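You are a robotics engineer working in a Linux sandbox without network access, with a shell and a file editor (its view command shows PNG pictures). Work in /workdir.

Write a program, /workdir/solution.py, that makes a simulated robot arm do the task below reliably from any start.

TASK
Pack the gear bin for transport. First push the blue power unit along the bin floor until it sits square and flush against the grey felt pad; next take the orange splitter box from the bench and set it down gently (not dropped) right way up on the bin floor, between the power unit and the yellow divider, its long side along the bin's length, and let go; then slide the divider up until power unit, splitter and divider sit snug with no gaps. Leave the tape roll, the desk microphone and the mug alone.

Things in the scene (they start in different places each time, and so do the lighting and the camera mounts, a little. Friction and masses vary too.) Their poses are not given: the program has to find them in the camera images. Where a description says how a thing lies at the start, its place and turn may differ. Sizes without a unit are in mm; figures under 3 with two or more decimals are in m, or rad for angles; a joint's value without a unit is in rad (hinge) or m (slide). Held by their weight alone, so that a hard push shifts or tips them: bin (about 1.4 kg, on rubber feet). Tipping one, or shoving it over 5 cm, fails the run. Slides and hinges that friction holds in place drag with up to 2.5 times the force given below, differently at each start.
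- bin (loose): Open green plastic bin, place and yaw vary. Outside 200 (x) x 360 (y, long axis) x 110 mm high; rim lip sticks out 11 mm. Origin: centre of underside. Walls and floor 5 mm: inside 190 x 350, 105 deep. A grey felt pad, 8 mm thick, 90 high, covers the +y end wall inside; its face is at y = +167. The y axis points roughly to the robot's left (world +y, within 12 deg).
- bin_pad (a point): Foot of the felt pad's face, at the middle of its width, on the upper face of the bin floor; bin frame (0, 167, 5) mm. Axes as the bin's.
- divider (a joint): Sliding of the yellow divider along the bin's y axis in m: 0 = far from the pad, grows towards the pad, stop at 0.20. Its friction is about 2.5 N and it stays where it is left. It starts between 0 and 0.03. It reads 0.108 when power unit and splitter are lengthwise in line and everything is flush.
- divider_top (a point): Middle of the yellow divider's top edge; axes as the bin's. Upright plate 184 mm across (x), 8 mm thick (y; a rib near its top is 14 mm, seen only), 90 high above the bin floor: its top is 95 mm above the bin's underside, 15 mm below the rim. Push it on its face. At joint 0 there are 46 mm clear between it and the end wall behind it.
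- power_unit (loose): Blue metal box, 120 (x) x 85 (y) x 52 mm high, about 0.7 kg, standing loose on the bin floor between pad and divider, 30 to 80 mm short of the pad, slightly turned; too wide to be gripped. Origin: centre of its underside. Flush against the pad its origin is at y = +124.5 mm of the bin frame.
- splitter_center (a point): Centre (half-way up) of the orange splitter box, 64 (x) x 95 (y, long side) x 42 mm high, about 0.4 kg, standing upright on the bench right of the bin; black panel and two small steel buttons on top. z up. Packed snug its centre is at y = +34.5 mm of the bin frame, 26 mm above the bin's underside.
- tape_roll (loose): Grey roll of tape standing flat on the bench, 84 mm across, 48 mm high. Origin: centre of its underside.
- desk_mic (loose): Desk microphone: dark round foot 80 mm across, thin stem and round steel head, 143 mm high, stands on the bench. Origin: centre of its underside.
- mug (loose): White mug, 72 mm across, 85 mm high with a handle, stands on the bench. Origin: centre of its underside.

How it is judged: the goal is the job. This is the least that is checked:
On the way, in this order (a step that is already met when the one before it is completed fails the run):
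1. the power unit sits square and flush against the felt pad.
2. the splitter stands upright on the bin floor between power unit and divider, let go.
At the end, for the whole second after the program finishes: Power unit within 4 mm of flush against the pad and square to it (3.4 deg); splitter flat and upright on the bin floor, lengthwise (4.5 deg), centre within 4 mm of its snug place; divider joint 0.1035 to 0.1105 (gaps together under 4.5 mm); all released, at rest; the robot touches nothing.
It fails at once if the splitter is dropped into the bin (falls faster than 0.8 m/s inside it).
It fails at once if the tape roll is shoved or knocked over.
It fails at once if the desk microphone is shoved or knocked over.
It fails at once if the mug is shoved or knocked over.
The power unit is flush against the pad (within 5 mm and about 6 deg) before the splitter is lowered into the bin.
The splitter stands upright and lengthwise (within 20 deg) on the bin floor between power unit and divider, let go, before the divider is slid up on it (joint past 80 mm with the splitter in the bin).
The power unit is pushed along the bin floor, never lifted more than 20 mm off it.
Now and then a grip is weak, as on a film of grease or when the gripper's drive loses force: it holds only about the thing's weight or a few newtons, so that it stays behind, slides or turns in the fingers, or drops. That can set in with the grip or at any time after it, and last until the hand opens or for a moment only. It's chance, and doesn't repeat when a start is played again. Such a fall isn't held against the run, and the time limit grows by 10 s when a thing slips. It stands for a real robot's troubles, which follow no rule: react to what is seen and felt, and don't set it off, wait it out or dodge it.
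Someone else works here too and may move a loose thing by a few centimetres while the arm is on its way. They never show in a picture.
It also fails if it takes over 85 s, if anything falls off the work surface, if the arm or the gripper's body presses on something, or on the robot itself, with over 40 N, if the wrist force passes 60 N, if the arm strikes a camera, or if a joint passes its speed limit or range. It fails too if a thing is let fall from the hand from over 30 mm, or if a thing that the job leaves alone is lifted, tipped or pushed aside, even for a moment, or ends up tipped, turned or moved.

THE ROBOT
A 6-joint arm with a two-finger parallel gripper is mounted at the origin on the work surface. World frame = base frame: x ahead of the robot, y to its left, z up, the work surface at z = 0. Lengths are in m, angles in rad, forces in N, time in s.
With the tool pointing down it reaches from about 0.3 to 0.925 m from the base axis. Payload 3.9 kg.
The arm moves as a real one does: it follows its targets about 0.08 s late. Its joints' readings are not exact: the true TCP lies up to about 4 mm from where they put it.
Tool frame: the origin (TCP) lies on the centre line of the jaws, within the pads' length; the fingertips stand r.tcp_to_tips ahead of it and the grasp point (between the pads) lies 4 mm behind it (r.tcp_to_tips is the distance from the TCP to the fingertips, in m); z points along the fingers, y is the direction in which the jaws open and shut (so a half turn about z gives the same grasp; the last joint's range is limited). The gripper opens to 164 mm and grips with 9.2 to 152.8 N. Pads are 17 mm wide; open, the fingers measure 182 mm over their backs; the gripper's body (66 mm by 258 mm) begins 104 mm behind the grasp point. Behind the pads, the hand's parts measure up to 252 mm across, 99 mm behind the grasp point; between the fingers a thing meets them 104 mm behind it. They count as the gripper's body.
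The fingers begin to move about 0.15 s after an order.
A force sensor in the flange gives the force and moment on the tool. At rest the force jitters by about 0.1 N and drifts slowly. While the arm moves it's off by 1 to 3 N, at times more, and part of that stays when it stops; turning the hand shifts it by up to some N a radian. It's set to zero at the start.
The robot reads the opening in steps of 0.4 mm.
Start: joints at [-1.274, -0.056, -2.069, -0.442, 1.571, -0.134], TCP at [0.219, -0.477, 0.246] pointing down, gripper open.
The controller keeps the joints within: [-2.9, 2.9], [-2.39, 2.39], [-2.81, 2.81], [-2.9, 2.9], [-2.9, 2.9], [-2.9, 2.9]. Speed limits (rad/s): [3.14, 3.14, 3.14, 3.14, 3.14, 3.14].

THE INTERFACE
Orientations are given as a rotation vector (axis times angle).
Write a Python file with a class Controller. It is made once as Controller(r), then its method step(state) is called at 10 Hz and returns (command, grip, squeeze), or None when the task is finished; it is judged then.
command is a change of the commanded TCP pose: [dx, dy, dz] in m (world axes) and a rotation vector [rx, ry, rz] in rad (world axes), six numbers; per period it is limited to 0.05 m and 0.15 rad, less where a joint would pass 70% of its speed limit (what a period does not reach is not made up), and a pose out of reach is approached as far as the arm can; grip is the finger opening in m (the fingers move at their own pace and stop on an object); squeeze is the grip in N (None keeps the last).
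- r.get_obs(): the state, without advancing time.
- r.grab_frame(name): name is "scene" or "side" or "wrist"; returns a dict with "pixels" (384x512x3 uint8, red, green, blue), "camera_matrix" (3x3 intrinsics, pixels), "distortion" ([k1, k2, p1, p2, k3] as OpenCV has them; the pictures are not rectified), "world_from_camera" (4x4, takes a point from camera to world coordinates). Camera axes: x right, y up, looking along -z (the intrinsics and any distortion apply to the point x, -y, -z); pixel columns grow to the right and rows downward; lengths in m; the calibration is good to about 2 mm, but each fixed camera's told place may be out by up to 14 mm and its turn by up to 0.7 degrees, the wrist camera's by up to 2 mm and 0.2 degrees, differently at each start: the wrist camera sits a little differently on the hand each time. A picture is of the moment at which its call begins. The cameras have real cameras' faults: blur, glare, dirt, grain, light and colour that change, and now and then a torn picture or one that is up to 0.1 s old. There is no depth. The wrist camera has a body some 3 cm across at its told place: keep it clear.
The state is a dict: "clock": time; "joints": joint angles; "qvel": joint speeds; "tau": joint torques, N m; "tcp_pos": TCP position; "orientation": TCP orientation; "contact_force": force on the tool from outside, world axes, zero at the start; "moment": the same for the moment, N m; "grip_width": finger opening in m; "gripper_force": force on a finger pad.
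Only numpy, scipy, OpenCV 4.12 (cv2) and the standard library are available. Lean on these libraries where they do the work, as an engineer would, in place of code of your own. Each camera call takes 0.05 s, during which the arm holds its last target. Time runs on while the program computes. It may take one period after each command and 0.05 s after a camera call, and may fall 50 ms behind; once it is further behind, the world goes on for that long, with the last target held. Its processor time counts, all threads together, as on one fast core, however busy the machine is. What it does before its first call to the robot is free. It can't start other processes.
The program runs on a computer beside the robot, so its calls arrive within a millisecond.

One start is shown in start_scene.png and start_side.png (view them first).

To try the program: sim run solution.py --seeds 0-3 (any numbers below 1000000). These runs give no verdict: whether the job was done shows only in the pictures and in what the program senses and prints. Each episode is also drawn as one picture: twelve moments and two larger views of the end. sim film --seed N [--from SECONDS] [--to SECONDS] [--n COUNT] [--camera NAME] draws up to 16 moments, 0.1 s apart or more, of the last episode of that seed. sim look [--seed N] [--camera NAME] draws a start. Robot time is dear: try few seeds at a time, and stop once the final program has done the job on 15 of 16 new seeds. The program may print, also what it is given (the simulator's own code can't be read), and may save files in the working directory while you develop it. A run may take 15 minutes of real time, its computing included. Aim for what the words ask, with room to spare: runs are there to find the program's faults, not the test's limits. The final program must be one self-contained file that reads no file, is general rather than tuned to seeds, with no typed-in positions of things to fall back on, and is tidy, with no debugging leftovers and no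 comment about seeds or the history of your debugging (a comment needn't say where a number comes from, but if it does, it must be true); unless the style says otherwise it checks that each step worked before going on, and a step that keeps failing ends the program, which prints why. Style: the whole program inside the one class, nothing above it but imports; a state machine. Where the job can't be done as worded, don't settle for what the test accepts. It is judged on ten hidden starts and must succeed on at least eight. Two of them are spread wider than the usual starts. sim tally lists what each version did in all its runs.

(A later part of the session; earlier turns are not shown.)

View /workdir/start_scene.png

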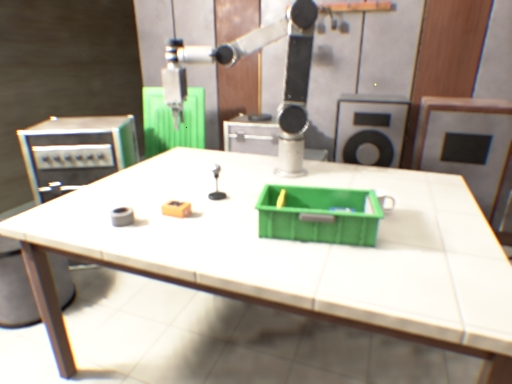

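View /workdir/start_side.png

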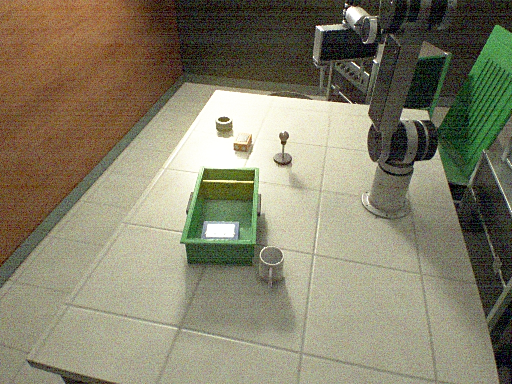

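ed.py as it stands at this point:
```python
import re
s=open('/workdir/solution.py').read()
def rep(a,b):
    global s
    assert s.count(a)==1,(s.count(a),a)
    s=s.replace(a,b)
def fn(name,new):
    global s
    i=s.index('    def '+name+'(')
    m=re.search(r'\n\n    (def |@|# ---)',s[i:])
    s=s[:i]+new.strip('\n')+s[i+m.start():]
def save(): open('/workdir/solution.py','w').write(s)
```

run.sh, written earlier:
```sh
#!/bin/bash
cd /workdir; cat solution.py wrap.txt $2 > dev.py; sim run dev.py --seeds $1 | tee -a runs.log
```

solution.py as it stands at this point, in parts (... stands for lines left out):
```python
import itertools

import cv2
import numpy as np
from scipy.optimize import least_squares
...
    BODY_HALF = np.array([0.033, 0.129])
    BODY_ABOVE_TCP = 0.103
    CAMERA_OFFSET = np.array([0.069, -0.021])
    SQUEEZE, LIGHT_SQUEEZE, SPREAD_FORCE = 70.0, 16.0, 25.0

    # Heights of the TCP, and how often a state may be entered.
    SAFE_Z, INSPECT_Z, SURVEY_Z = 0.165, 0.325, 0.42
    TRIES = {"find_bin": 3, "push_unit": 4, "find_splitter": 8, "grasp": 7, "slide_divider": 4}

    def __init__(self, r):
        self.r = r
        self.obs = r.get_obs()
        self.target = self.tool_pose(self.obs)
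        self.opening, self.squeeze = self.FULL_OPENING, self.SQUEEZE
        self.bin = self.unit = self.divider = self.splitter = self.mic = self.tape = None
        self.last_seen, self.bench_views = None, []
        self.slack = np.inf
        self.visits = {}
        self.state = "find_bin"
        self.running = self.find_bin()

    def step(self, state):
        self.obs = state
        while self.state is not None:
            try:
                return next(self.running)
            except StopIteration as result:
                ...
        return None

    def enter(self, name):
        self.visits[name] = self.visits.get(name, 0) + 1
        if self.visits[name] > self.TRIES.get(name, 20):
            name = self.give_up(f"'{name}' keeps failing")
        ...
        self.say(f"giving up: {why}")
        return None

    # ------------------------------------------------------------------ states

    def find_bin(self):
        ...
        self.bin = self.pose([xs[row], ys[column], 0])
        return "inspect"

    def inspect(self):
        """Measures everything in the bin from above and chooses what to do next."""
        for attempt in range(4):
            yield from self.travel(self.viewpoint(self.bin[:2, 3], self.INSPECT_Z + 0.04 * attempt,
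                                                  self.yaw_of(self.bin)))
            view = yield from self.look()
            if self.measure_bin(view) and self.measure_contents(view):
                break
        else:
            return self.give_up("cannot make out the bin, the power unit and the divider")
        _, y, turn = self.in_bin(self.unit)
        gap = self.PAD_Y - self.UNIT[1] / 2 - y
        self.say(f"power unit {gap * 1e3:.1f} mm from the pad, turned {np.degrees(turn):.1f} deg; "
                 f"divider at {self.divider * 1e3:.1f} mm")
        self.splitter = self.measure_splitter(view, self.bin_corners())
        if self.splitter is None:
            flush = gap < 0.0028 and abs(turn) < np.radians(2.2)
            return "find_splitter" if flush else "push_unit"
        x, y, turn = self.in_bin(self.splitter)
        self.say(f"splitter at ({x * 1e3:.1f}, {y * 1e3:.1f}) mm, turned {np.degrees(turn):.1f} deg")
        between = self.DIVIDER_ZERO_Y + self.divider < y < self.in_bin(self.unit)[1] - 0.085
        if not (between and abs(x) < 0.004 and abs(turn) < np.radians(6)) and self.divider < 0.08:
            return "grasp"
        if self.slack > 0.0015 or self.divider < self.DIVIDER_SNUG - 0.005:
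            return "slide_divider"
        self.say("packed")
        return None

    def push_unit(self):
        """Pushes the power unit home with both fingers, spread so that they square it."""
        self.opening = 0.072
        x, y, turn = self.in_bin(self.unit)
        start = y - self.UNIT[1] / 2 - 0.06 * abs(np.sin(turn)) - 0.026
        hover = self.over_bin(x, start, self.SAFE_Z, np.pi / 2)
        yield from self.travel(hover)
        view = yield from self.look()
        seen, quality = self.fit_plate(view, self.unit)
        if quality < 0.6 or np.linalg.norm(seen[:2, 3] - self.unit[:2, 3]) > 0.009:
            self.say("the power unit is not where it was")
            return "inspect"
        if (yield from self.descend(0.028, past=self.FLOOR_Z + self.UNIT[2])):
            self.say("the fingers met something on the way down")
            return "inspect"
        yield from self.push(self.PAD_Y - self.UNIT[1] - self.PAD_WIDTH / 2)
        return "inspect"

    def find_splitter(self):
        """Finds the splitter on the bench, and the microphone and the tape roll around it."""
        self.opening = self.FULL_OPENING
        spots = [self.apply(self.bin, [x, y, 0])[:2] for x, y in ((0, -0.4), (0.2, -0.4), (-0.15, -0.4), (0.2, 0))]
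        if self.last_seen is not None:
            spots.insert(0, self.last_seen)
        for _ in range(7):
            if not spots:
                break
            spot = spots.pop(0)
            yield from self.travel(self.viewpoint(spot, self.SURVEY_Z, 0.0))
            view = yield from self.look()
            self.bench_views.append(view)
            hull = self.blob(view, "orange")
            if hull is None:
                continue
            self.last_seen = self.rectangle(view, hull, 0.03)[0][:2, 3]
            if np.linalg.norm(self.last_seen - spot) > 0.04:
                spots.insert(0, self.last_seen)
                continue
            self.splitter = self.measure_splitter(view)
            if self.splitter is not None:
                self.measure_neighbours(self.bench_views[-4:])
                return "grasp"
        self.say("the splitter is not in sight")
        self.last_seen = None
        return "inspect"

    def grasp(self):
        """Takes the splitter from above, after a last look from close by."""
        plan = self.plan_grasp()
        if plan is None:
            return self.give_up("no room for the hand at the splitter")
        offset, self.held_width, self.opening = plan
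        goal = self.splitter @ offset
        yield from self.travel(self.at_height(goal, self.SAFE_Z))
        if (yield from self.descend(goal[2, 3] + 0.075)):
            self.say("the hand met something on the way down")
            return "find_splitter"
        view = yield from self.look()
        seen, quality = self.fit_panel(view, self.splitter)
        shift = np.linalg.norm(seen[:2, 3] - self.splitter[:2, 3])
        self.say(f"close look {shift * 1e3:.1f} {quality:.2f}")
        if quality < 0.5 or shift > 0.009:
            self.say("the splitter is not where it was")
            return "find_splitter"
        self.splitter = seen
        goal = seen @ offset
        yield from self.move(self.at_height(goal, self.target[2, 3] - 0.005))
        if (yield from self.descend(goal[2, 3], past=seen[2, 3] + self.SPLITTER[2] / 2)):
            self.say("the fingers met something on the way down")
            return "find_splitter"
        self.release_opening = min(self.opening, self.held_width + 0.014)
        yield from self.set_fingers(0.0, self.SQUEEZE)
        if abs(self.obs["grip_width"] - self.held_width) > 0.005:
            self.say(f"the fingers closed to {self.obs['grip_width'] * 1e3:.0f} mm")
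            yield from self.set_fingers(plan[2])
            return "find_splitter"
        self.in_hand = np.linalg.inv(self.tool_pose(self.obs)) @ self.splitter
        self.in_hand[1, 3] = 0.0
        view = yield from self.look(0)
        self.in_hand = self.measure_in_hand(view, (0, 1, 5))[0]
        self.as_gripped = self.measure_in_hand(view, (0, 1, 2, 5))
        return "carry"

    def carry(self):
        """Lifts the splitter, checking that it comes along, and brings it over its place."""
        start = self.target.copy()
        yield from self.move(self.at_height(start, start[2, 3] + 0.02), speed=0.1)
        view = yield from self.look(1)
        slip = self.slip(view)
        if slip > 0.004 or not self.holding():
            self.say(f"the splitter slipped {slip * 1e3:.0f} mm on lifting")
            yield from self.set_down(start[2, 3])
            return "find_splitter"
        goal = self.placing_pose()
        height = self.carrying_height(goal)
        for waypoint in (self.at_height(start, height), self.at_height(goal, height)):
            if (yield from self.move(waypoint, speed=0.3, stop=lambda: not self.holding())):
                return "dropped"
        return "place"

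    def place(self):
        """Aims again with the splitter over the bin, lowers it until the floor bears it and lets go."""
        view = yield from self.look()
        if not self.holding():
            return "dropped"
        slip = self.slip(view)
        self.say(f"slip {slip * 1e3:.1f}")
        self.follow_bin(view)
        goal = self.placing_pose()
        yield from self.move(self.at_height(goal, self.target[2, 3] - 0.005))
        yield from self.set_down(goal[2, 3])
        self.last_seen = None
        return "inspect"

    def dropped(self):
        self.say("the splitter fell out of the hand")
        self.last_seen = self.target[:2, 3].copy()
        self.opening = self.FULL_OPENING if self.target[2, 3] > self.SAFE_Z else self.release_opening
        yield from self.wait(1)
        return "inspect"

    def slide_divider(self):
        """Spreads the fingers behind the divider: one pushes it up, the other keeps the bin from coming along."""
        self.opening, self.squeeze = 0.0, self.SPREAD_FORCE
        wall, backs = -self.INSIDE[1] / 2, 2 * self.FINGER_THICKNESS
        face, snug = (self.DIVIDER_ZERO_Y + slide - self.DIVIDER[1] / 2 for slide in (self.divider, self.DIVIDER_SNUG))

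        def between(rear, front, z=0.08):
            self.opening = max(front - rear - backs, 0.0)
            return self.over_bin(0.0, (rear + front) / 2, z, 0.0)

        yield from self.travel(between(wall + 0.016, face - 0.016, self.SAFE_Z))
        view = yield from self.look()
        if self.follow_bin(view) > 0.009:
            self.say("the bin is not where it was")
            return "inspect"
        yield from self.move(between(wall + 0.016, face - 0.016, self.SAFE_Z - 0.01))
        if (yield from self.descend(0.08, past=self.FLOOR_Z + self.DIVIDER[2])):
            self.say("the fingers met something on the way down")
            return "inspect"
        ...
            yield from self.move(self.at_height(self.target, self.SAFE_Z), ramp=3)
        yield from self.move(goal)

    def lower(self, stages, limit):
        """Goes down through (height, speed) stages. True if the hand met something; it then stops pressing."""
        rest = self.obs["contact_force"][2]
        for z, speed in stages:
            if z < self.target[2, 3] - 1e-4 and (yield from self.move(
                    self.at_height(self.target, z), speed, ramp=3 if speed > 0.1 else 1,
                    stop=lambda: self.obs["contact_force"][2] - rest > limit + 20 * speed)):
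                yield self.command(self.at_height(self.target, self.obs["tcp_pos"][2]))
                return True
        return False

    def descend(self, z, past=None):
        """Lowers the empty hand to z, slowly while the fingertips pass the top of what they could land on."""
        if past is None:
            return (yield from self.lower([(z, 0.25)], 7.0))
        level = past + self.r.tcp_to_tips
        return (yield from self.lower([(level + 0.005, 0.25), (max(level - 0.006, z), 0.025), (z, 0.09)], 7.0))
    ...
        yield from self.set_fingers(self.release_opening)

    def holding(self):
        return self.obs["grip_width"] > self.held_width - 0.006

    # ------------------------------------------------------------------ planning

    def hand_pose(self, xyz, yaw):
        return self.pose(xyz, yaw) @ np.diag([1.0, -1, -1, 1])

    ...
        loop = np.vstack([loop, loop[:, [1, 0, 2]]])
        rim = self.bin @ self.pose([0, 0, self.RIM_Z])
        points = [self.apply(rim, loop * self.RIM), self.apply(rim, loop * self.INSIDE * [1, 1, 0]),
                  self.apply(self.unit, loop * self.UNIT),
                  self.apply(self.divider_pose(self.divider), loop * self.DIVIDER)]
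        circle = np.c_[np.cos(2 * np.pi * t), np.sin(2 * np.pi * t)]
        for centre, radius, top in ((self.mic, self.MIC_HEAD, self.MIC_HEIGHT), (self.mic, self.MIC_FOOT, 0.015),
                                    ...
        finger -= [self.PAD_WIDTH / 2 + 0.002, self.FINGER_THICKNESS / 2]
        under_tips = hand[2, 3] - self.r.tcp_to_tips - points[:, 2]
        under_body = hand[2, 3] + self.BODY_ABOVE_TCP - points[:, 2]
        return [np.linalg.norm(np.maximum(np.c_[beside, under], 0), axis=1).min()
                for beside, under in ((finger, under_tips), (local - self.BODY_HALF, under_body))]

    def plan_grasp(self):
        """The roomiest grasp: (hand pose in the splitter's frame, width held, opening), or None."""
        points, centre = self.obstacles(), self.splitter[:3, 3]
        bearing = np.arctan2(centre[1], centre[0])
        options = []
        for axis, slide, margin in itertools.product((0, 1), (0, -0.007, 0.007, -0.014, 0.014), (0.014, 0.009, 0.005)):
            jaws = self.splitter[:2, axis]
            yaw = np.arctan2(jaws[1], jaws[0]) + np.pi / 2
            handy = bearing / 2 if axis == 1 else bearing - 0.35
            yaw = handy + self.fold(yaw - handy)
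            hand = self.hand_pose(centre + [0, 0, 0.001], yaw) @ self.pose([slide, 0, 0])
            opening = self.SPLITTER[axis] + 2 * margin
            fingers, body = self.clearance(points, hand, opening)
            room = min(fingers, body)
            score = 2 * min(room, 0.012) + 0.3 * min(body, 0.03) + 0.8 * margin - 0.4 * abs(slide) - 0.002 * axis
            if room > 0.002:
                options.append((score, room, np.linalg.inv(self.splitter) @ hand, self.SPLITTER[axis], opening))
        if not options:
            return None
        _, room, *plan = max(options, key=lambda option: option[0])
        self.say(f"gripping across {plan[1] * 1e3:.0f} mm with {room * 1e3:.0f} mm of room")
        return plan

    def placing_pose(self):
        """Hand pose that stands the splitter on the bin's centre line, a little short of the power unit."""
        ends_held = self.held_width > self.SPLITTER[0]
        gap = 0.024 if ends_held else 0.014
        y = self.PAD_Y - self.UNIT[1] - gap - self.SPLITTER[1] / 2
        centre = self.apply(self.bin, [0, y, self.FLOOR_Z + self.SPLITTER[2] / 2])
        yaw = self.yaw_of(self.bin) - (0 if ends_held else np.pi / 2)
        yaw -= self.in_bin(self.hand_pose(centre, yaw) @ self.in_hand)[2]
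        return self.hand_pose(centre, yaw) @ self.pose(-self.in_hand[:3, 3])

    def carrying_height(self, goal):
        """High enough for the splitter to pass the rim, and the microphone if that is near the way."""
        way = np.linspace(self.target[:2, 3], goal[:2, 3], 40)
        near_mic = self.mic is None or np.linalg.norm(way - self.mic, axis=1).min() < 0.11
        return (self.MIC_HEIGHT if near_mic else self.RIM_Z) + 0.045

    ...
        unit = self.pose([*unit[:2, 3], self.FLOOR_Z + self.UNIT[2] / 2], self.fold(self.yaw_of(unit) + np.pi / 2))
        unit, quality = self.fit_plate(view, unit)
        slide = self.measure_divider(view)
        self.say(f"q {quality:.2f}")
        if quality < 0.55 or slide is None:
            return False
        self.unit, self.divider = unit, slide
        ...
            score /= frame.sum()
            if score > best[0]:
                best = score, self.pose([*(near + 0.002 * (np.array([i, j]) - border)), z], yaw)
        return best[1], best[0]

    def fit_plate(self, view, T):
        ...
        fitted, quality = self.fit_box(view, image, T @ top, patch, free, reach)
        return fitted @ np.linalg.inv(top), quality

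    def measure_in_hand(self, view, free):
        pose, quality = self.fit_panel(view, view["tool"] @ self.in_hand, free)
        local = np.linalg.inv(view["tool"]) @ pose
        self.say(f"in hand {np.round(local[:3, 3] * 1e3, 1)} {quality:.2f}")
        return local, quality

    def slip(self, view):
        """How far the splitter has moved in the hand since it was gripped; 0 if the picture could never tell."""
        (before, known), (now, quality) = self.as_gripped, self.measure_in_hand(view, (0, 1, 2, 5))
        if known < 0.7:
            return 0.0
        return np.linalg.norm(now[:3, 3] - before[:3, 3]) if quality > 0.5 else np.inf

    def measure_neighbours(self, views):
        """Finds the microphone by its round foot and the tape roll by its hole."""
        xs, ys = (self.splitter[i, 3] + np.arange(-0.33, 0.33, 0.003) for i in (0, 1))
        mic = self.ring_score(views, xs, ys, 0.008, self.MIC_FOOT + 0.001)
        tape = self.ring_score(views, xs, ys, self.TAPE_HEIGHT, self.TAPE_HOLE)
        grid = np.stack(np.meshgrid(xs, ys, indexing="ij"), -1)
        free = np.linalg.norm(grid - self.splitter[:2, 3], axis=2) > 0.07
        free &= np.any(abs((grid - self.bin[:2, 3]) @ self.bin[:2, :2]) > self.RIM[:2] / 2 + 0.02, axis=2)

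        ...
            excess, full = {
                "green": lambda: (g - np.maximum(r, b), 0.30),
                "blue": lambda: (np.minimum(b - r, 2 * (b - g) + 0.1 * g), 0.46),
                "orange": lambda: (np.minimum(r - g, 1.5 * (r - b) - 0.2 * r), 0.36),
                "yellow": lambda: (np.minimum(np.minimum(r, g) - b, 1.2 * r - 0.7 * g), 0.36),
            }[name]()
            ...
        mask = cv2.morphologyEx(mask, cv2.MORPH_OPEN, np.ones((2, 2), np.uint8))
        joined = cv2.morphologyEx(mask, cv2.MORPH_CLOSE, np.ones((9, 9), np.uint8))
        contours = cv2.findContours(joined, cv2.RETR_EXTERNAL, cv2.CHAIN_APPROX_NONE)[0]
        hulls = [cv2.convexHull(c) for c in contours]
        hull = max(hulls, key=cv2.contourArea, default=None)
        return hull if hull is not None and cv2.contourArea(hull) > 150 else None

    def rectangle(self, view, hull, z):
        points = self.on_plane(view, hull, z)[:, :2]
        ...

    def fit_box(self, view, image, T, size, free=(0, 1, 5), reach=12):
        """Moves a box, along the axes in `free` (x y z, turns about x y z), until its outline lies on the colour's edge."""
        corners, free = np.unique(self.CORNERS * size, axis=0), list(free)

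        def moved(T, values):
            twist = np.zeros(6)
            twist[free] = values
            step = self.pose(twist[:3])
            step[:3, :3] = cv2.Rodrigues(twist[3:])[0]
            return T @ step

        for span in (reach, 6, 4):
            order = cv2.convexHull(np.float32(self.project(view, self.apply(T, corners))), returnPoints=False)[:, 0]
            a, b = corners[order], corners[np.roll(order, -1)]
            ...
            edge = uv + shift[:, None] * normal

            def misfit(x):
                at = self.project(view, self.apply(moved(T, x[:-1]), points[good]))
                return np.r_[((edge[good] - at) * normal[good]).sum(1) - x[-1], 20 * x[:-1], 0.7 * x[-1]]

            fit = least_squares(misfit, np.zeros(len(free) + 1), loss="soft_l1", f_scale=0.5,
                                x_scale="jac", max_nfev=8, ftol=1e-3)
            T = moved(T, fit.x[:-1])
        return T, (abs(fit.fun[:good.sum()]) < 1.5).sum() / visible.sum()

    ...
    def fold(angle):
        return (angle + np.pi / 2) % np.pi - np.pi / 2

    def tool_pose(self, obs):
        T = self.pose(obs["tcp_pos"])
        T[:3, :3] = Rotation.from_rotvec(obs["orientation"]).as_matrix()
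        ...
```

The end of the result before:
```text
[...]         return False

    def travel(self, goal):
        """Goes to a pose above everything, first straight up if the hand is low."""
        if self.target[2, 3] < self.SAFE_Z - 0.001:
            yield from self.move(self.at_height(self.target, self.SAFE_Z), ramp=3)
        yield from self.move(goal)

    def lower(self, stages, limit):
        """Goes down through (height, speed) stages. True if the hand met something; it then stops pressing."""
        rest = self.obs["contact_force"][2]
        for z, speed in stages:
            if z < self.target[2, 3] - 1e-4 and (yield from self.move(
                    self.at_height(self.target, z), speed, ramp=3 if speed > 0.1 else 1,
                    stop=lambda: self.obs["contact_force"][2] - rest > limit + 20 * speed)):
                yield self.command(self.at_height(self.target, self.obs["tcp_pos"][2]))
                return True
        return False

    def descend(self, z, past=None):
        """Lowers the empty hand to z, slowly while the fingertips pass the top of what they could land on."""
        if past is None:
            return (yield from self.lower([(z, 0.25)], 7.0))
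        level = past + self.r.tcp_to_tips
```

```bash
cd /workdir; cp solution.py v1.py; python3 - <<'E'
from ed import *
import ed
rep('''    SQUEEZE, LIGHT''','''    WRIST_ABOVE_TCP = 0.33
    MAX_TILT = np.radians(55)
    SQUEEZE, LIGHT''')
rep('''"push_unit": 4, "find_splitter": 8, "grasp": 7, "slide_divider": 4}''','''"push_unit": 4, "find_splitter": 10, "examine": 5, "grasp": 8, "slide_divider": 4}''')
fn('__init__','''
    def __init__(self, r):
        self.r = r
        self.obs = r.get_obs()
        self.target = self.tool_pose(self.obs)
        self.opening, self.squeeze = self.FULL_OPENING, self.SQUEEZE
        self.bin = self.unit = self.splitter = None  # poses
        self.mic = self.tape = self.first_seen = self.last_seen = None  # places; the last two are the splitter's
        self.divider = None  # its slide
        self.slack = np.inf  # by how much the fingers felt the divider to be short of snug
        self.fell = False  # the splitter has fallen and has not been examined since
        self.held_width = self.release_opening = self.in_hand = self.as_gripped = None
        self.bench_views = []
        self.visits = Counter()
        self.enter("find_bin")
''')
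rep("import itertools\n","import itertools\nfrom collections import Counter\n")
rep("self.visits[name] = self.visits.get(name, 0) + 1","self.visits[name] += 1")
fn('inspect','''
    def inspect(self):
        """Measures everything in the bin from above and chooses what to do next."""
        for attempt in range(4):
            yield from self.travel(self.viewpoint(self.bin[:2, 3], self.INSPECT_Z + 0.04 * attempt,
                                                  self.yaw_of(self.bin)))
            view = yield from self.look()
            if self.measure_bin(view) and (self.measure_contents(view) or self.fell):
                break
        else:
            return self.give_up("cannot make out the bin, the power unit and the divider")
        _, unit_y, unit_turn = self.in_bin(self.unit)
        gap = self.PAD_Y - self.UNIT[1] / 2 - unit_y
        self.say(f"power unit {gap * 1e3:.1f} mm from the pad, turned {np.degrees(unit_turn):.1f} deg; "
                 f"divider at {self.divider * 1e3:.1f} mm")
        flush = gap < (0.0028 if self.visits["push_unit"] < 2 else 0.004) and abs(unit_turn) < np.radians(2.5)
        orange = self.blob(view, "orange", self.bin_corners()) if self.visits["lift"] else None
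        if orange is None:
            return "find_splitter" if flush else "push_unit"

        self.last_seen = self.rectangle(view, orange, 0.04)[0][:2, 3]
        self.splitter = self.measure_upright(view, self.last_seen)
        if self.splitter is None:
            return "examine"
        x, y, turn = self.in_bin(self.splitter)
        self.say(f"splitter at ({x * 1e3:.1f}, {y * 1e3:.1f}) mm, turned {np.degrees(turn):.1f} deg")
        if self.slack < 0.0015 and self.divider > self.DIVIDER_SNUG - 0.005:
            if not flush or abs(turn) > np.radians(4):
                return self.give_up("the divider is home, but the things in front of it are not square")
            self.say("packed")
            return None
        between = self.DIVIDER_ZERO_Y + self.divider + self.SPLITTER[1] / 2 < y < unit_y - 0.085
        leeway = 1 if self.visits["place"] < 3 and self.obs["clock"] < 55 else 2.5
        in_line = abs(x) < 0.0035 * leeway and abs(turn) < np.radians(4) * leeway
        if (between and in_line) or self.visits["slide_divider"]:
            return "slide_divider"
        return "examine" if self.fell else "grasp"
''')
rep('''        hover = self.over_bin(x, start, self.SAFE_Z, np.pi / 2)
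        yield from self.travel(hover)
''','''        yield from self.travel(self.over_bin(x, start, self.SAFE_Z, np.pi / 2))
''')
fn('find_splitter','''
    def find_splitter(self):
        """Finds the splitter, beginning right of the bin, and the microphone and the tape roll around it."""
        self.opening = self.FULL_OPENING
        spots = [self.apply(self.bin, [x, y, 0])[:2] for x, y in ((0, -0.4), (0.2, -0.3), (-0.2, -0.3))]
        if self.last_seen is not None:
            spots.insert(0, self.last_seen)
        for _ in range(7):
            if not spots:
                break
            spot = spots.pop(0)
            yield from self.travel(self.viewpoint(spot, self.SURVEY_Z, 0.0))
            view = yield from self.look()
            self.bench_views.append(view)
            orange = self.blob(view, "orange", self.CORNERS * [0.7, 0.7, 0] + [*spot, 0.03])
            if orange is None:
                continue
            self.last_seen = self.rectangle(view, orange, 0.03)[0][:2, 3]
            if np.linalg.norm(self.last_seen - spot) > 0.04:
                spots.insert(0, self.last_seen)
                continue
            if self.first_seen is None:
                self.first_seen = self.last_seen
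            self.measure_neighbours()
            self.splitter = self.measure_upright(view, self.last_seen)
            return "examine" if self.splitter is None or self.fell else "grasp"
        self.say("the splitter is not in sight")
        self.last_seen = None
        return "inspect"

    def examine(self):
        """Works out from three sides how a splitter lies that has fallen or does not look upright."""
        self.opening = self.FULL_OPENING
        sights = []
        for offset in ((0.09, 0.07), (-0.09, 0.07), (0.0, -0.07)):
            yield from self.travel(self.viewpoint(self.last_seen + offset, self.INSPECT_Z, 0.0))
            view = yield from self.look()
            orange = self.blob(view, "orange", self.CORNERS * [0.2, 0.2, 0.12] + [*self.last_seen, 0.06])
            if orange is not None:
                sights.append((view, orange))
        if len(sights) < 2:
            return "find_splitter"
        self.splitter = self.measure_tumbled(sights)
        self.last_seen = self.splitter[:2, 3]
        self.say(f"the splitter's top leans {np.degrees(np.arccos(self.splitter[2, 2])):.0f} deg, "
                 f"its centre is {self.splitter[2, 3] * 1e3:.0f} mm up")
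        if self.splitter[2, 2] > 0.7 and self.orange_share([view for view, _ in sights], self.splitter) > 0.6:
            return self.give_up("the splitter lies upside down")
        self.fell = False
        return "grasp"
''')
fn('grasp','''
    def grasp(self):
        """Takes the splitter from above; an upright one after a last look from close by."""
        plan = self.plan_grasp()
        if plan is None:
            return self.give_up("no room for the hand at the splitter")
        offset, self.held_width, opening = plan
        goal = self.splitter @ offset
        yield from self.leave()
        self.opening = opening
        yield from self.move(self.at_height(goal, max(self.SAFE_Z, goal[2, 3] + 0.075)))
        if (yield from self.descend(goal[2, 3] + 0.075)):
            return self.met_something("find_splitter")
        if self.upright():
            view = yield from self.look()
            seen, quality = self.fit_panel(view, self.splitter, reach=14)
            goal = seen @ offset
            if (quality < 0.5 or np.linalg.norm(seen[:2, 3] - self.splitter[:2, 3]) > 0.011
                    or min(self.clearance(self.obstacles(), goal, opening)) <= 0):
                self.say("the splitter is not where it was")
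                return "find_splitter"
            self.splitter = seen
            yield from self.move(self.at_height(goal, self.target[2, 3] - 0.005))
        if (yield from self.descend(goal[2, 3], past=self.splitter[2, 3] + self.half_height(self.splitter))):
            self.fell = True
            return self.met_something("find_splitter")
        self.release_opening = min(opening, self.held_width + 0.014)
        yield from self.set_fingers(0.0, self.SQUEEZE)
        if abs(self.obs["grip_width"] - self.held_width) > 0.005:
            self.say(f"the fingers closed to {self.obs['grip_width'] * 1e3:.0f} mm")
            yield from self.set_fingers(opening)
            self.fell = True
            return "find_splitter"
        self.in_hand = np.linalg.inv(self.tool_pose(self.obs)) @ self.splitter
        self.in_hand[1, 3] = 0.0
        self.as_gripped = None
        if self.upright():
            view = yield from self.look(0)
            self.in_hand = self.measure_in_hand(view, (0, 1, 5))
            self.as_gripped = self.measure_in_hand(view, (0, 1, 2, 5), unclear=None)
        return "lift"

    def lift(self):
        """Lifts the splitter in two stages; if the grip weakens or it slips, puts it back and takes it anew."""
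        rest = self.target[2, 3]
        for z, speed, allowed in ((rest + 0.02, 0.1, 0.004), (max(self.RIM_Z, rest) + 0.03, 0.3, 0.006)):
            slipping = yield from self.move(self.at_height(self.target, z), speed, ramp=3, stop=self.weak_grip)
            if not slipping:
                slipping = self.slip((yield from self.look(1))) > allowed or self.weak_grip()
            if not self.holding():
                return "dropped"
            if slipping:
                self.say("the splitter slips in the fingers")
                if not (yield from self.set_down(rest, margin=0.06)):
                    return "dropped"
                return "grasp" if self.upright() else "examine"
        return "carry" if self.upright() else "turn_upright"
''')
fn('carry','''
    def carry(self):
        """Brings the splitter over its place."""
        return "place" if (yield from self.convey(self.placing_pose())) else "dropped"
''')
fn('place','''
    def place(self):
        """Aims again with the splitter over the bin, lowers it until the floor bears it and lets go."""
        view = yield from self.look()
        if not self.holding():
            return "dropped"
        slipping = self.slip(view) > 0.006 or self.weak_grip()
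        if slipping:
            self.say("the splitter slips in the fingers")
        self.follow_bin(view)
        goal = self.placing_pose()
        yield from self.move(self.at_height(goal, self.target[2, 3] - 0.005))
        if not (yield from self.set_down(goal[2, 3], margin=0.08 if slipping else 0.04)):
            return "dropped"
        self.fell = slipping or self.obs["tcp_pos"][2] > goal[2, 3] + 0.01
        return "inspect"

    def turn_upright(self):
        """Sets a tipped splitter down on the open bench, the hand tilted so that it settles on its underside."""
        if abs(self.in_hand[2, 2]) < 0.7:
            view = yield from self.look(0)
            if self.in_hand[0, 2] < 0:
                self.in_hand = self.in_hand @ np.diag([1.0, -1, -1, 1])
            if self.orange_share([view], view["tool"] @ self.in_hand) > 0.6:
                self.in_hand = self.in_hand @ np.diag([1.0, -1, -1, 1])
        top = self.in_hand[:3, 2]
        tilt = np.clip(np.arctan2(top[0], -top[2]), -self.MAX_TILT, self.MAX_TILT) if abs(top[1]) < 0.7 else 0.0
        goal = self.plan_turning(tilt)
        if goal is None:
            return self.give_up("no room on the bench to turn the splitter upright")
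        if not (yield from self.convey(self.hand_pose(goal[:3, 3], np.arctan2(goal[1, 3], goal[0, 3])))):
            return "dropped"
        yield from self.move(self.at_height(goal, self.target[2, 3]))
        if not (yield from self.set_down(goal[2, 3], margin=0.04)):
            return "dropped"
        self.last_seen = goal[:2, 3]
        return "find_splitter"
''')
fn('dropped','''
    def dropped(self):
        """Opens the hand as far as there is room, and has everything looked at again."""
        self.say("the splitter fell out of the hand")
        self.fell, self.last_seen = True, self.obs["tcp_pos"][:2]
        yield from self.leave()
        self.opening = self.FULL_OPENING
        return "inspect"
''')
ed.s=ed.s.replace('''            self.say("the fingers met something on the way down")
            return "inspect"
''','''            return self.met_something("inspect")
''')
rep('''    # ------------------------------------------------------------------ states''','''    def met_something(self, next_state):
        self.say("the hand met something on the way down")
        return next_state

    # ------------------------------------------------------------------ states''')
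rep("Opens the hand as far as there is room, and has everything looked at again.","Takes the hand away and has everything looked at again.")
fn('move','''
    def move(self, goal, speed=0.45, ramp=4, stop=None, via=()):
        """Moves to `goal`, speeding up and slowing down over `ramp` periods. True if `stop` ended it."""
        start = self.target.copy()
        path = np.array([start[:3, 3], *via, goal[:3, 3]])
        covered = np.r_[0, np.cumsum(np.linalg.norm(np.diff(path, axis=0), axis=1))]
        turn = Rotation.from_matrix(goal[:3, :3] @ start[:3, :3].T).as_rotvec()
        periods = max(covered[-1] / (0.1 * speed), np.linalg.norm(turn) / 0.14)
        for n in itertools.count(1):
            rates = np.minimum(np.minimum(np.arange(1, n + 1), np.arange(n, 0, -1)) / ramp, 1.0)
            if rates.sum() >= periods:
                break
        for share in np.cumsum(rates) / rates.sum():
            pose = self.pose([np.interp(share * covered[-1], covered, axis) for axis in path.T])
            pose[:3, :3] = Rotation.from_rotvec(share * turn).as_matrix() @ start[:3, :3]
            yield self.command(pose)
            if stop is not None and stop():
                return True
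        return False
''')
fn('travel','''
    def leave(self):
        """Goes straight up until the hand is above everything."""
        if self.target[2, 3] < self.SAFE_Z - 0.001:
            yield from self.move(self.at_height(self.target, self.SAFE_Z), ramp=3)

    def travel(self, goal):
        """Goes to a pose above everything, with the fingers kept as they are while the hand is low."""
        opening, self.opening = self.opening, self.obs["grip_width"]
        yield from self.leave()
        self.opening = opening
        yield from self.move(goal)

    def convey(self, goal):
        """Carries the splitter to above `goal`. True if it is still in the hand."""
        route = self.plan_route(self.target[:2, 3], goal[:2, 3])
        near_mic = self.mic is None or np.linalg.norm(route - self.mic, axis=1).min() < 0.11
        hang = self.half_height(self.in_hand) + self.in_hand[2, 3]
        z = max((self.MIC_HEIGHT if near_mic else self.RIM_Z) + hang + 0.026, self.target[2, 3])
        for pose, via in ((self.target, ()), (goal, np.c_[route, np.full(len(route), z)])):
            if (yield from self.move(self.at_height(pose, z), 0.35, 3, lambda: not self.holding(), via)):
                return False
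        return True
''')
fn('set_down','''
    def set_down(self, z, margin):
        """Lowers the splitter until it is borne, which should be at TCP height z, and lets go. False if it fell.

        The last `margin` is done slowly and with a light grip, so that a splitter that hangs low or askew yields."""
        if not (yield from self.lower([(z + margin, 0.25)], 6.0)) and self.holding():
            self.squeeze = self.LIGHT_SQUEEZE
            yield from self.lower([(z + 0.005, 0.045), (z - 0.008, 0.012)], 3.5)
        if not self.holding():
            return False
        self.say(f"set down {(self.target[2, 3] - z) * 1e3:+.1f} mm from the expected height")
        yield from self.set_fingers(self.release_opening)
        return True
''')
fn('lower','''
    def lower(self, stages, limit):
        """Goes down through (height, speed) stages. True if the hand met something or lost what it held."""
        rest, loaded = self.obs["contact_force"][2], self.opening == 0.0 and self.obs["grip_width"] > 0.03

        def stop():
            return self.obs["contact_force"][2] - rest > limit + 20 * speed or (loaded and not self.holding())

        for z, speed in stages:
            if z < self.target[2, 3] - 1e-4 and (yield from self.move(
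                    self.at_height(self.target, z), speed, 3 if speed > 0.1 else 1, stop)):
                yield self.command(self.at_height(self.target, self.obs["tcp_pos"][2]))
                return True
        return False
''')
rep('''self.held_width - 0.006
''','''self.held_width - 0.006

    def weak_grip(self):
        return self.obs["gripper_force"] < 0.5 * self.squeeze or not self.holding()
''')
rep('''                  self.apply(self.unit, loop * self.UNIT),
''','''                  *(self.apply(self.unit, loop * self.UNIT * [share, share, 1]) for share in (1.0, 0.7, 0.4)),
''')
fn('plan_grasp','''
    def plan_grasp(self):
        """The roomiest grasp: (hand pose in the splitter's frame, width held, opening), or None."""
        points, centre = self.obstacles(), self.splitter[:3, 3]
        points = points[np.linalg.norm(points[:, :2] - centre[:2], axis=1) < 0.2]
        bearing = np.arctan2(centre[1], centre[0])
        options = []
        for axis, slide, rise, margin in itertools.product(
                range(3), (0, -0.007, 0.007, -0.014, 0.014), (0.001, 0.011), (0.014, 0.009, 0.005)):
            jaws = self.splitter[:3, axis]
            if abs(jaws[2]) > 0.45:
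                continue
            handy = bearing - 0.35 if axis == 0 else bearing / 2
            yaw = handy + self.fold(np.arctan2(jaws[1], jaws[0]) + np.pi / 2 - handy)
            hand = self.hand_pose(centre + [0, 0, rise], yaw) @ self.pose([slide, 0, 0])
            opening = abs(hand[:3, 1] @ self.splitter[:3, :3]) @ self.SPLITTER + 2 * margin
            fingers, body = self.clearance(points, hand, opening)
            room = min(fingers, body)
            score = (2 * min(room, 0.012) + 0.3 * min(body, 0.03) + 0.8 * margin
                     - 0.4 * abs(slide) - 1.5 * rise - 0.05 * abs(jaws[2]) - (0.0, 0.002, 0.03)[axis])
            if room > 0.002:
                options.append((score, room, np.linalg.inv(self.splitter) @ hand, self.SPLITTER[axis], opening))
        if not options:
            return None
        _, room, *plan = max(options, key=lambda option: option[0])
        self.say(f"gripping across {plan[1] * 1e3:.0f} mm with {room * 1e3:.0f} mm of room")
        return plan
''')
rep("axis=1).min()\n                for beside","axis=1).min(initial=0.1)\n                for beside")
rep("        y = self.PAD_Y - self.UNIT[1] - gap - self.SPLITTER[1] / 2\n","        y = self.in_bin(self.unit)[1] - self.UNIT[1] / 2 - gap - self.SPLITTER[1] / 2\n")
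fn('carrying_height','''
    def plan_route(self, start, goal):
        """A short curve for the splitter that stays away from above the microphone, the tape roll and the bin's edges."""
        t = np.linspace(0, 1, 32)[:, None]
        steps = np.array(list(itertools.product(np.linspace(-0.36, 0.36, 9), (-0.1, 0.0, 0.1))))
        steps *= min(np.linalg.norm(goal - start) / 0.3, 1.0)
        early, late = (3 * t * (1 - t) * weight * steps[:, None] for weight in (1 - t, t))
        curves = (start + t * (goal - start) + early[:, None] + late[None]).reshape(-1, len(t), 2)
        x, y = np.moveaxis((curves - self.bin[:2, 3]) @ self.bin[:2, :2], -1, 0)
        over_bin = (abs(x) < self.RIM[0] / 2 + 0.045) & (abs(y) < self.RIM[1] / 2 + 0.045)
        over_floor = (abs(x) < 0.055) & (y > self.DIVIDER_ZERO_Y + self.divider + 0.05)
        radius = np.linalg.norm(curves, axis=2)
        cost = 1 + 3.0 * (over_bin & ~over_floor) + 20.0 * ((y > 0.06) | (radius < 0.34) | (radius > self.REACH - 0.12))
        for centre, weight in ((self.mic, 30), (self.tape, 20)):
            if centre is not None:
                cost += weight * np.maximum(1 - np.linalg.norm(curves - centre, axis=2) / 0.13, 0)
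        lengths = np.linalg.norm(np.diff(curves, axis=1), axis=2)
        return curves[(lengths * (cost[:, 1:] + cost[:, :-1])).sum(1).argmin()]

    def plan_turning(self, tilt):
        """Hand pose, tilted about its jaws, that sets the splitter on a free spot near where it first stood."""
        points, tilted = self.obstacles()[:, :2], np.eye(4)
        tilted[:3, :3] = Rotation.from_euler("y", tilt).as_matrix()
        reach = self.WRIST_ABOVE_TCP * abs(np.sin(tilt))
        options = []
        for dx, dy in itertools.product(np.linspace(-0.18, 0.18, 9), repeat=2):
            spot = self.first_seen + [dx, dy]
            radius, distances = np.linalg.norm(spot), points - spot
            if not 0.42 < radius < 0.72 or np.linalg.norm(distances, axis=1).min() < 0.11:
                continue
            for turn in np.radians(np.arange(-105, 106, 15)):
                hand = self.hand_pose([*spot, 0], np.arctan2(spot[1], spot[0]) + turn)
                lean = -np.copysign(1, tilt) * hand[:2, 0]
                # Leaning towards the base would bring the wrist down to the bench.
                if reach * (lean @ spot) < -1e-6 or np.linalg.norm(spot + reach * lean) > self.REACH - 0.15:
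                    continue
                along, across = distances @ lean, distances @ hand[:2, 1]
                if not np.any((along > -0.05) & (along < reach + 0.05) & (abs(across) < self.BODY_HALF[1] + 0.025)):
                    options.append((np.hypot(dx, dy) + 0.03 * abs(turn), hand @ tilted))
        if not options:
            return None
        hand = min(options, key=lambda option: option[0])[1]
        held = hand @ self.in_hand
        return self.at_height(hand, self.half_height(held) - held[2, 3])
''')
fn('measure_splitter','''
    def support(self, xy):
        """Height of the bench or the bin's floor at xy."""
        inside = np.all(abs((xy - self.bin[:2, 3]) @ self.bin[:2, :2]) < self.INSIDE[:2] / 2)
        return self.FLOOR_Z if inside else 0.0

    def measure_upright(self, view, near):
        """The splitter's pose if it stands upright near the given place, else None."""
        support = self.support(near)
        guess = self.match_top(view, near, support + self.SPLITTER[2])
        pose, quality = self.fit_panel(view, self.at_height(guess, support + self.SPLITTER[2] / 2), reach=4)
        return pose if quality > 0.6 else None

    def measure_tumbled(self, sights):
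        """The box pose whose outlines best match the orange ones in several views, its z axis not pointing down."""
        angles = np.linspace(0, 2 * np.pi, 24, endpoint=False)
        directions = np.array([np.cos(angles), np.sin(angles)])
        extents = np.concatenate([(hull[:, 0] @ directions).max(0) for _, hull in sights])

        def fit(T, free):
            def misfit(values):
                corners = self.apply(self.nudged(T, free, values, own_axes=False), self.CORNERS * self.SPLITTER)
                return np.concatenate([(self.project(v, corners) @ directions).max(0) for v, _ in sights]) - extents

            result = least_squares(misfit, np.zeros(len(free)), loss="soft_l1", x_scale="jac", max_nfev=12, ftol=1e-2)
            return result.cost, self.nudged(T, free, result.x, own_axes=False)

        resting = []
        for axis, support, yaw in itertools.product(
                range(3), (self.support(self.last_seen), self.FLOOR_Z + self.UNIT[2]), np.radians([0, 60, 120])):
            T = self.pose([*self.last_seen, support + self.SPLITTER[axis] / 2], yaw)
            T[:3, :3] = np.roll(T[:3, :3], axis - 2, axis=1)
            resting.append(fit(T, (0, 1, 5)))
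        resting.sort(key=lambda result: result[0])
        leaning = [fit(self.nudged(T, (axis,), [angle]), range(6))
                   for _, T in resting[:6:2] for axis in (3, 4) for angle in (-0.5, 0.5)]
        self.say(f"costs {resting[0][0]:.1f} {min(c for c, _ in leaning):.1f}")
        T = min([resting[0], *((2 * cost + 10, T) for cost, T in leaning)], key=lambda result: result[0])[1]
        return T if T[2, 2] >= 0 else T @ np.diag([1.0, -1, -1, 1])

    def orange_share(self, views, T):
        """How orange the middle of the face is that pose T takes for the top; the black panel is not."""
        steps = np.linspace(-0.3, 0.3, 7)
        patch = np.stack(np.meshgrid(steps, steps, [0.0]), -1)[:, :, 0] * self.PANEL + [0, 0, self.SPLITTER[2] / 2]
        share = np.mean([self.sample(self.colour(view, "orange"), self.project(view, self.apply(T, patch)))
                         for view in views])
        self.say(f"share {share:.2f}")
        return share
''')
rep("        return best[1], best[0]","        return best[1]")
fn('measure_in_hand','''
    def measure_in_hand(self, view, free):
        """The splitter's pose in the tool frame, or None if its panel cannot be made out there."""
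        pose, quality = self.fit_panel(view, view["tool"] @ self.in_hand, free)
        return np.linalg.inv(view["tool"]) @ pose if quality > 0.55 else None
''')
rep('''            self.in_hand = self.measure_in_hand(view, (0, 1, 5))
            self.as_gripped = self.measure_in_hand(view, (0, 1, 2, 5), unclear=None)
''','''            in_hand = self.measure_in_hand(view, (0, 1, 5))
            if in_hand is not None:
                self.in_hand = in_hand
                self.as_gripped = self.measure_in_hand(view, (0, 1, 2, 5))
''')
fn('slip','''
    def slip(self, view):
        """How far the splitter has moved in the hand since it was gripped; 0 if the pictures could never tell."""
        if self.as_gripped is None:
            return 0.0
        now = self.measure_in_hand(view, (0, 1, 2, 5))
        self.say(f"slip {np.inf if now is None else np.linalg.norm(now[:3, 3] - self.as_gripped[:3, 3]) * 1e3:.1f}")
        return np.inf if now is None else np.linalg.norm(now[:3, 3] - self.as_gripped[:3, 3])
''')
rep("def measure_neighbours(self, views):","def measure_neighbours(self):")
rep("        xs, ys = (self.splitter[i, 3] + np.arange(-0.33, 0.33, 0.003) for i in (0, 1))","        views = self.bench_views[:2] + self.bench_views[2:][-2:]\n        xs, ys = (middle + np.arange(-0.36, 0.36, 0.003) for middle in self.first_seen)")
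rep("grid - self.splitter[:2, 3], axis=2) > 0.07","grid - self.last_seen, axis=2) > 0.06")
rep("(np.minimum(r - g, 1.5 * (r - b) - 0.2 * r), 0.36)","(np.minimum.reduce([r - g, 1.5 * (r - b) - 0.2 * r, 1.4 * r - 2 * g + 0.6 * b]), 0.36)")
rep('''        hulls = [cv2.convexHull(c) for c in contours]
        hull = max(hulls, key=cv2.contourArea, default=None)
        return hull if hull is not None and cv2.contourArea(hull) > 150 else None
''','''        solid = [c for c in contours if cv2.contourArea(c) > 150 and min(cv2.minAreaRect(c)[1]) > 10]
        return cv2.convexHull(max(solid, key=cv2.contourArea)) if solid else None
''')
rep('''        corners, free = np.unique(self.CORNERS * size, axis=0), list(free)

        def moved(T, values):
            twist = np.zeros(6)
            twist[free] = values
            step = self.pose(twist[:3])
            step[:3, :3] = cv2.Rodrigues(twist[3:])[0]
            return T @ step

''','''        corners = np.unique(self.CORNERS * size, axis=0)
''')
rep("moved(T, x[:-1])","self.nudged(T, free, x[:-1])");rep("moved(T, fit.x[:-1])","self.nudged(T, free, fit.x[:-1])")
rep('''    def tool_pose(self''','''    def nudged(self, T, axes, values, own_axes=True):
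        """T shifted and turned about its origin by `values` on `axes` (0-2 shifts, 3-5 turns), its own or the world's."""
        twist = np.zeros(6)
        twist[list(axes)] = values
        shift, turn = twist.reshape(2, 3) @ (T[:3, :3].T if own_axes else np.eye(3))
        result = self.pose(T[:3, 3] + shift)
        result[:3, :3] = cv2.Rodrigues(turn)[0] @ T[:3, :3]
        return result

    def half_height(self, T):
        """Half the splitter's extent along z when it lies as in T."""
        return abs(T[2, :3]) @ self.SPLITTER / 2

    def upright(self):
        return self.splitter[2, 2] > 0.985

    def tool_pose(self''')
rep('''        self.say(f"q {quality:.2f}")\n''','')
save()
E
cat > inj.txt <<'E'

Logged = Controller
class Controller(Logged):
    """dev only: lets go of the splitter once, near the bin's rim"""
    d = None; t0 = None
    def step(s, st):
        if s.d is None: s.d = np.random.default_rng().uniform(0.0, 0.13); print('dist', s.d)
        out = super().step(st)
        if s.state in ('carry', 'place') and s.t0 is None:
            x, y, _ = s.in_bin(s.tool_pose(st))
            if max(abs(x) - .111, abs(y) - .191) < s.d: s.t0 = st['clock']; print('DROP', s.t0, round(x,3), round(y,3))
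        if out is not None and s.t0 is not None and st['clock'] < s.t0 + 0.15: out = (out[0], s.held_width + 0.002, out[2])
        return out
E
./run.sh 21,23,24,25 inj.txt | grep -v -e drawn -e ' rim '
```

```text
seed 21: ran (63.62 s, 0.62 s of it while the program computed)
  peaks (forces smoothed over 0.04 s; joint_speed as a share of its limit): {'wrist_N': 12.05, 'joint_speed': 0.47}
  printed:
    ID r9401212286
    dist 0.1240770906793508
      2.3 s inspect: power unit 31.7 mm from the pad, turned -5.5 deg; divider at 11.6 mm
      7.6 s push_unit: stopped with 10 N, +2.8 mm from the expected place
     10.1 s inspect: power unit 0.6 mm from the pad, turned 0.2 deg; divider at 11.9 mm
     12.7 s find_splitter: mic, tape [[0.743, 0.463, -0.223], [0.618, 0.607, -0.223]] | [1.36 1.36]
     12.7 s grasp: gripping across 64 mm with 100 mm of room
     17.7 s lift: slip 0.7
     18.6 s lift: slip 2.5
    DROP 20.2333 0.229 -0.205
     20.7 s dropped: the splitter fell out of the hand
     22.5 s inspect: power unit 0.7 mm from the pad, turned -0.0 deg; divider at 11.9 mm
     24.4 s find_splitter: mic, tape [[0.753, 0.463, -0.223], [0.645, 0.607, -0.223]] | [1.4 1.4]
     27.7 s examine: costs 150.8 98.4
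     27.7 s examine: the splitter's top leans 90 deg, its centre is 32 mm up
     27.7 s grasp: gripping across 95 mm with 20 mm of room
     32.4 s turn_upright: share 0.85
     37.9 s turn_upright: set down +6.5 mm from the expected height
     41.9 s find_splitter: mic, tape [[0.736, 0.463, -0.226], [0.64, 0.607, -0.223]] | [1.38 1.38]
     41.9 s grasp: gripping across 64 mm with 85 mm of room
     46.3 s lift: slip 0.4
     47.2 s lift: slip 3.1
     49.9 s place: slip 1.2
     52.3 s place: set down +0.3 mm from the expected height
     55.1 s inspect: power unit 1.7 mm from the pad, turned -0.3 deg; divider at 11.9 mm
     55.1 s inspect: splitter at (1.1, 18.2) mm, turned 0.1 deg
     60.2 s slide_divider: the fingers stopped 0.1 mm short of snug
     62.2 s inspect: power unit 0.5 mm from the pad, turned 0.2 deg; divider at 106.9 mm
     62.2 s inspect: splitter at (1.0, 34.3) mm, turned 0.2 deg
     62.2 s inspect: packed
seed 23: ran (63.8 s, 0.9 s of it while the program computed)
  peaks (forces smoothed over 0.04 s; joint_speed as a share of its limit): {'wrist_N': 23.08, 'joint_speed': 0.61}; upsets: ['splitter was moved 27 mm at 14.5 s']
  printed:
    ID r9401211539
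    dist 0.09133629629643784
      3.1 s inspect: power unit 37.9 mm from the pad, turned -4.2 deg; divider at 21.8 mm
      8.7 s push_unit: stopped with 13 N, +3.9 mm from the expected place
     11.2 s inspect: power unit 0.3 mm from the pad, turned 0.1 deg; divider at 21.7 mm
     13.8 s find_splitter: mic, tape [[0.759, 0.636, -0.239], [0.562, 0.528, -0.395]] | [1.32 1.32]
     13.8 s grasp: gripping across 95 mm with 15 mm of room
     15.6 s grasp: the splitter is not where it was
     17.3 s find_splitter: mic, tape [[0.749, 0.636, -0.239], [0.574, 0.528, -0.395]] | [1.32 1.32]
     17.3 s grasp: gripping across 95 mm with 15 mm of room
     21.8 s lift: slip 0.2
     22.7 s lift: slip 2.4
    DROP 23.5167 0.045 -0.277
     24.0 s dropped: the splitter fell out of the hand
     24.9 s inspect: power unit 0.5 mm from the pad, turned -0.2 deg; divider at 21.7 mm
     27.0 s find_splitter: mic, tape [[0.726, 0.633, -0.239], [0.64, 0.528, -0.392]] | [1.37 1.37]
     30.3 s examine: costs 87.9 87.1
     30.3 s examine: the splitter's top leans 90 deg, its centre is 32 mm up
     30.3 s grasp: gripping across 95 mm with 20 mm of room
     35.4 s turn_upright: share 0.09
     40.8 s turn_upright: set down +0.7 mm from the expected height
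     43.3 s find_splitter: mic, tape [[0.751, 0.636, -0.239], [0.609, 0.528, -0.392]] | [1.36 1.36]
     43.3 s grasp: gripping across 64 mm with 29 mm of room
     47.8 s lift: slip 0.5
     48.7 s lift: slip 3.1
     50.6 s place: slip 4.3
     52.6 s place: set down +4.4 mm from the expected height
     55.3 s inspect: power unit 0.4 mm from the pad, turned -0.0 deg; divider at 21.7 mm
     55.3 s inspect: splitter at (0.5, 15.9) mm, turned 0.2 deg
     60.3 s slide_divider: the fingers stopped 0.1 mm short of snug
     62.3 s inspect: power unit 0.4 mm from the pad, turned -0.1 deg; divider at 105.8 mm
     62.3 s inspect: splitter at (0.7, 33.8) mm, turned -0.0 deg
     62.3 s inspect: packed
seed 24: ran (77.18 s, 1.93 s of it while the program computed)
  peaks (forces smoothed over 0.04 s; joint_speed as a share of its limit): {'wrist_N': 56.18, 'joint_speed': 0.44}; upsets: ['splitter was moved 35 mm at 13.9 s']
  printed:
    ID r9401279257
    dist 0.02123493703639681
      2.2 s inspect: power unit 53.2 mm from the pad, turned -6.4 deg; divider at 18.3 mm
      7.6 s push_unit: stopped with 9 N, +0.2 mm from the expected place
     10.1 s inspect: power unit 1.9 mm from the pad, turned 0.1 deg; divider at 17.8 mm
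     12.7 s find_splitter: mic, tape [[0.652, 0.504, -0.196], [0.573, 0.612, -0.301]] | [1.23 1.23]
     12.7 s grasp: gripping across 64 mm with 66 mm of room
     15.3 s grasp: the splitter is not where it was
     17.8 s find_splitter: mic, tape [[0.663, 0.507, -0.196], [0.591, 0.612, -0.301]] | [1.25 1.25]
     17.8 s grasp: gripping across 64 mm with 84 mm of room
     23.0 s lift: slip 0.7
     23.9 s lift: slip 2.8
    DROP 25.8167 -0.117 -0.032
     26.4 s dropped: the splitter fell out of the hand
     28.4 s inspect: power unit 1.7 mm from the pad, turned 0.1 deg; divider at 17.9 mm
     28.4 s inspect: splitter at (-28.9, 20.1) mm, turned -5.0 deg
     31.5 s examine: costs 301.3 160.6
     31.5 s examine: the splitter's top leans 90 deg, its centre is 37 mm up
     31.5 s grasp: gripping across 42 mm with 15 mm of room
     35.3 s grasp: the fingers closed to 63 mm
     37.8 s find_splitter: mic, tape [[0.616, 0.507, -0.196], [0.531, 0.615, -0.301]] | [1.15 1.15]
     41.1 s examine: costs 301.0 168.9
     41.1 s examine: the splitter's top leans 90 deg, its centre is 37 mm up
     41.1 s grasp: gripping across 42 mm with 13 mm of room
     44.9 s grasp: the fingers closed to 63 mm
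     47.4 s find_splitter: mic, tape [[0.572, 0.507, -0.199], [0.562, 0.612, -0.286]] | [1.13 1.13]
     50.7 s examine: costs 294.3 172.7
     50.7 s examine: the splitter's top leans 90 deg, its centre is 37 mm up
     50.7 s grasp: gripping across 42 mm with 12 mm of room
     54.6 s grasp: the fingers closed to 63 mm
     57.1 s find_splitter: mic, tape [[0.568, 0.507, -0.199], [0.56, 0.612, -0.286]] | [1.13 1.13]
     60.4 s examine: costs 294.5 166.9
     60.4 s examine: the splitter's top leans 90 deg, its centre is 37 mm up
     60.4 s grasp: gripping across 42 mm with 14 mm of room
     63.9 s grasp: the hand met something on the way down
     66.0 s find_splitter: mic, tape [[0.569, 0.507, -0.199], [0.559, 0.612, -0.286]] | [1.13 1.13]
     69.2 s examine: costs 293.0 173.7
     69.2 s examine: the splitter's top leans 90 deg, its centre is 37 mm up
     69.2 s grasp: gripping across 42 mm with 12 mm of room
     73.1 s grasp: the fingers closed to 63 mm
     75.6 s find_splitter: mic, tape [[0.568, 0.507, -0.199], [0.559, 0.612, -0.286]] | [1.13 1.13]
     75.6 s find_splitter: giving up: 'examine' keeps failing
seed 25: ran (65.74 s, 0.64 s of it while the program computed)
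  peaks (forces smoothed over 0.04 s; joint_speed as a share of its limit): {'wrist_N': 11.6, 'joint_speed': 0.5}
  printed:
    ID r9401232742
    dist 0.11583600830574232
      2.7 s inspect: power unit 71.0 mm from the pad, turned 4.1 deg; divider at 16.2 mm
      8.2 s push_unit: stopped with 10 N, +0.2 mm from the expected place
     10.7 s inspect: power unit 0.4 mm from the pad, turned 0.3 deg; divider at 16.5 mm
     13.3 s find_splitter: mic, tape [[0.703, 0.416, -0.212], [0.754, 0.503, -0.527]] | [1.46 1.46]
     13.3 s grasp: gripping across 64 mm with 71 mm of room
     18.2 s lift: slip 0.7
     19.1 s lift: slip 2.4
    DROP 20.25 -0.014 -0.277
     20.8 s dropped: the splitter fell out of the hand
     22.4 s inspect: power unit 0.3 mm from the pad, turned 0.2 deg; divider at 20.2 mm
     25.6 s examine: costs 146.7 145.1
     25.6 s examine: the splitter's top leans 90 deg, its centre is 52 mm up
     25.6 s grasp: gripping across 64 mm with 15 mm of room
     30.8 s turn_upright: share 1.00
     36.2 s turn_upright: set down +0.7 mm from the expected height
     38.6 s find_splitter: mic, tape [[0.741, 0.416, -0.212], [0.747, 0.503, -0.527]] | [1.49 1.49]
     38.6 s grasp: gripping across 64 mm with 54 mm of room
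     44.3 s lift: slip 0.8
     44.6 s lift: the splitter slips in the fingers
     44.8 s lift: set down +44.1 mm from the expected height
     45.3 s grasp: gripping across 64 mm with 56 mm of room
     49.4 s lift: slip 0.7
     50.2 s lift: slip 1.9
     52.6 s place: slip 3.2
     54.5 s place: set down +4.4 mm from the expected height
     57.2 s inspect: power unit 0.4 mm from the pad, turned 0.3 deg; divider at 20.3 mm
     57.2 s inspect: splitter at (1.5, 19.7) mm, turned -0.4 deg
     62.2 s slide_divider: the fingers stopped 0.1 mm short of snug
     64.2 s inspect: power unit 0.3 mm from the pad, turned 0.2 deg; divider at 106.2 mm
     64.2 s inspect: splitter at (1.4, 33.9) mm, turned -0.0 deg
     64.2 s inspect: packed
4 run
```

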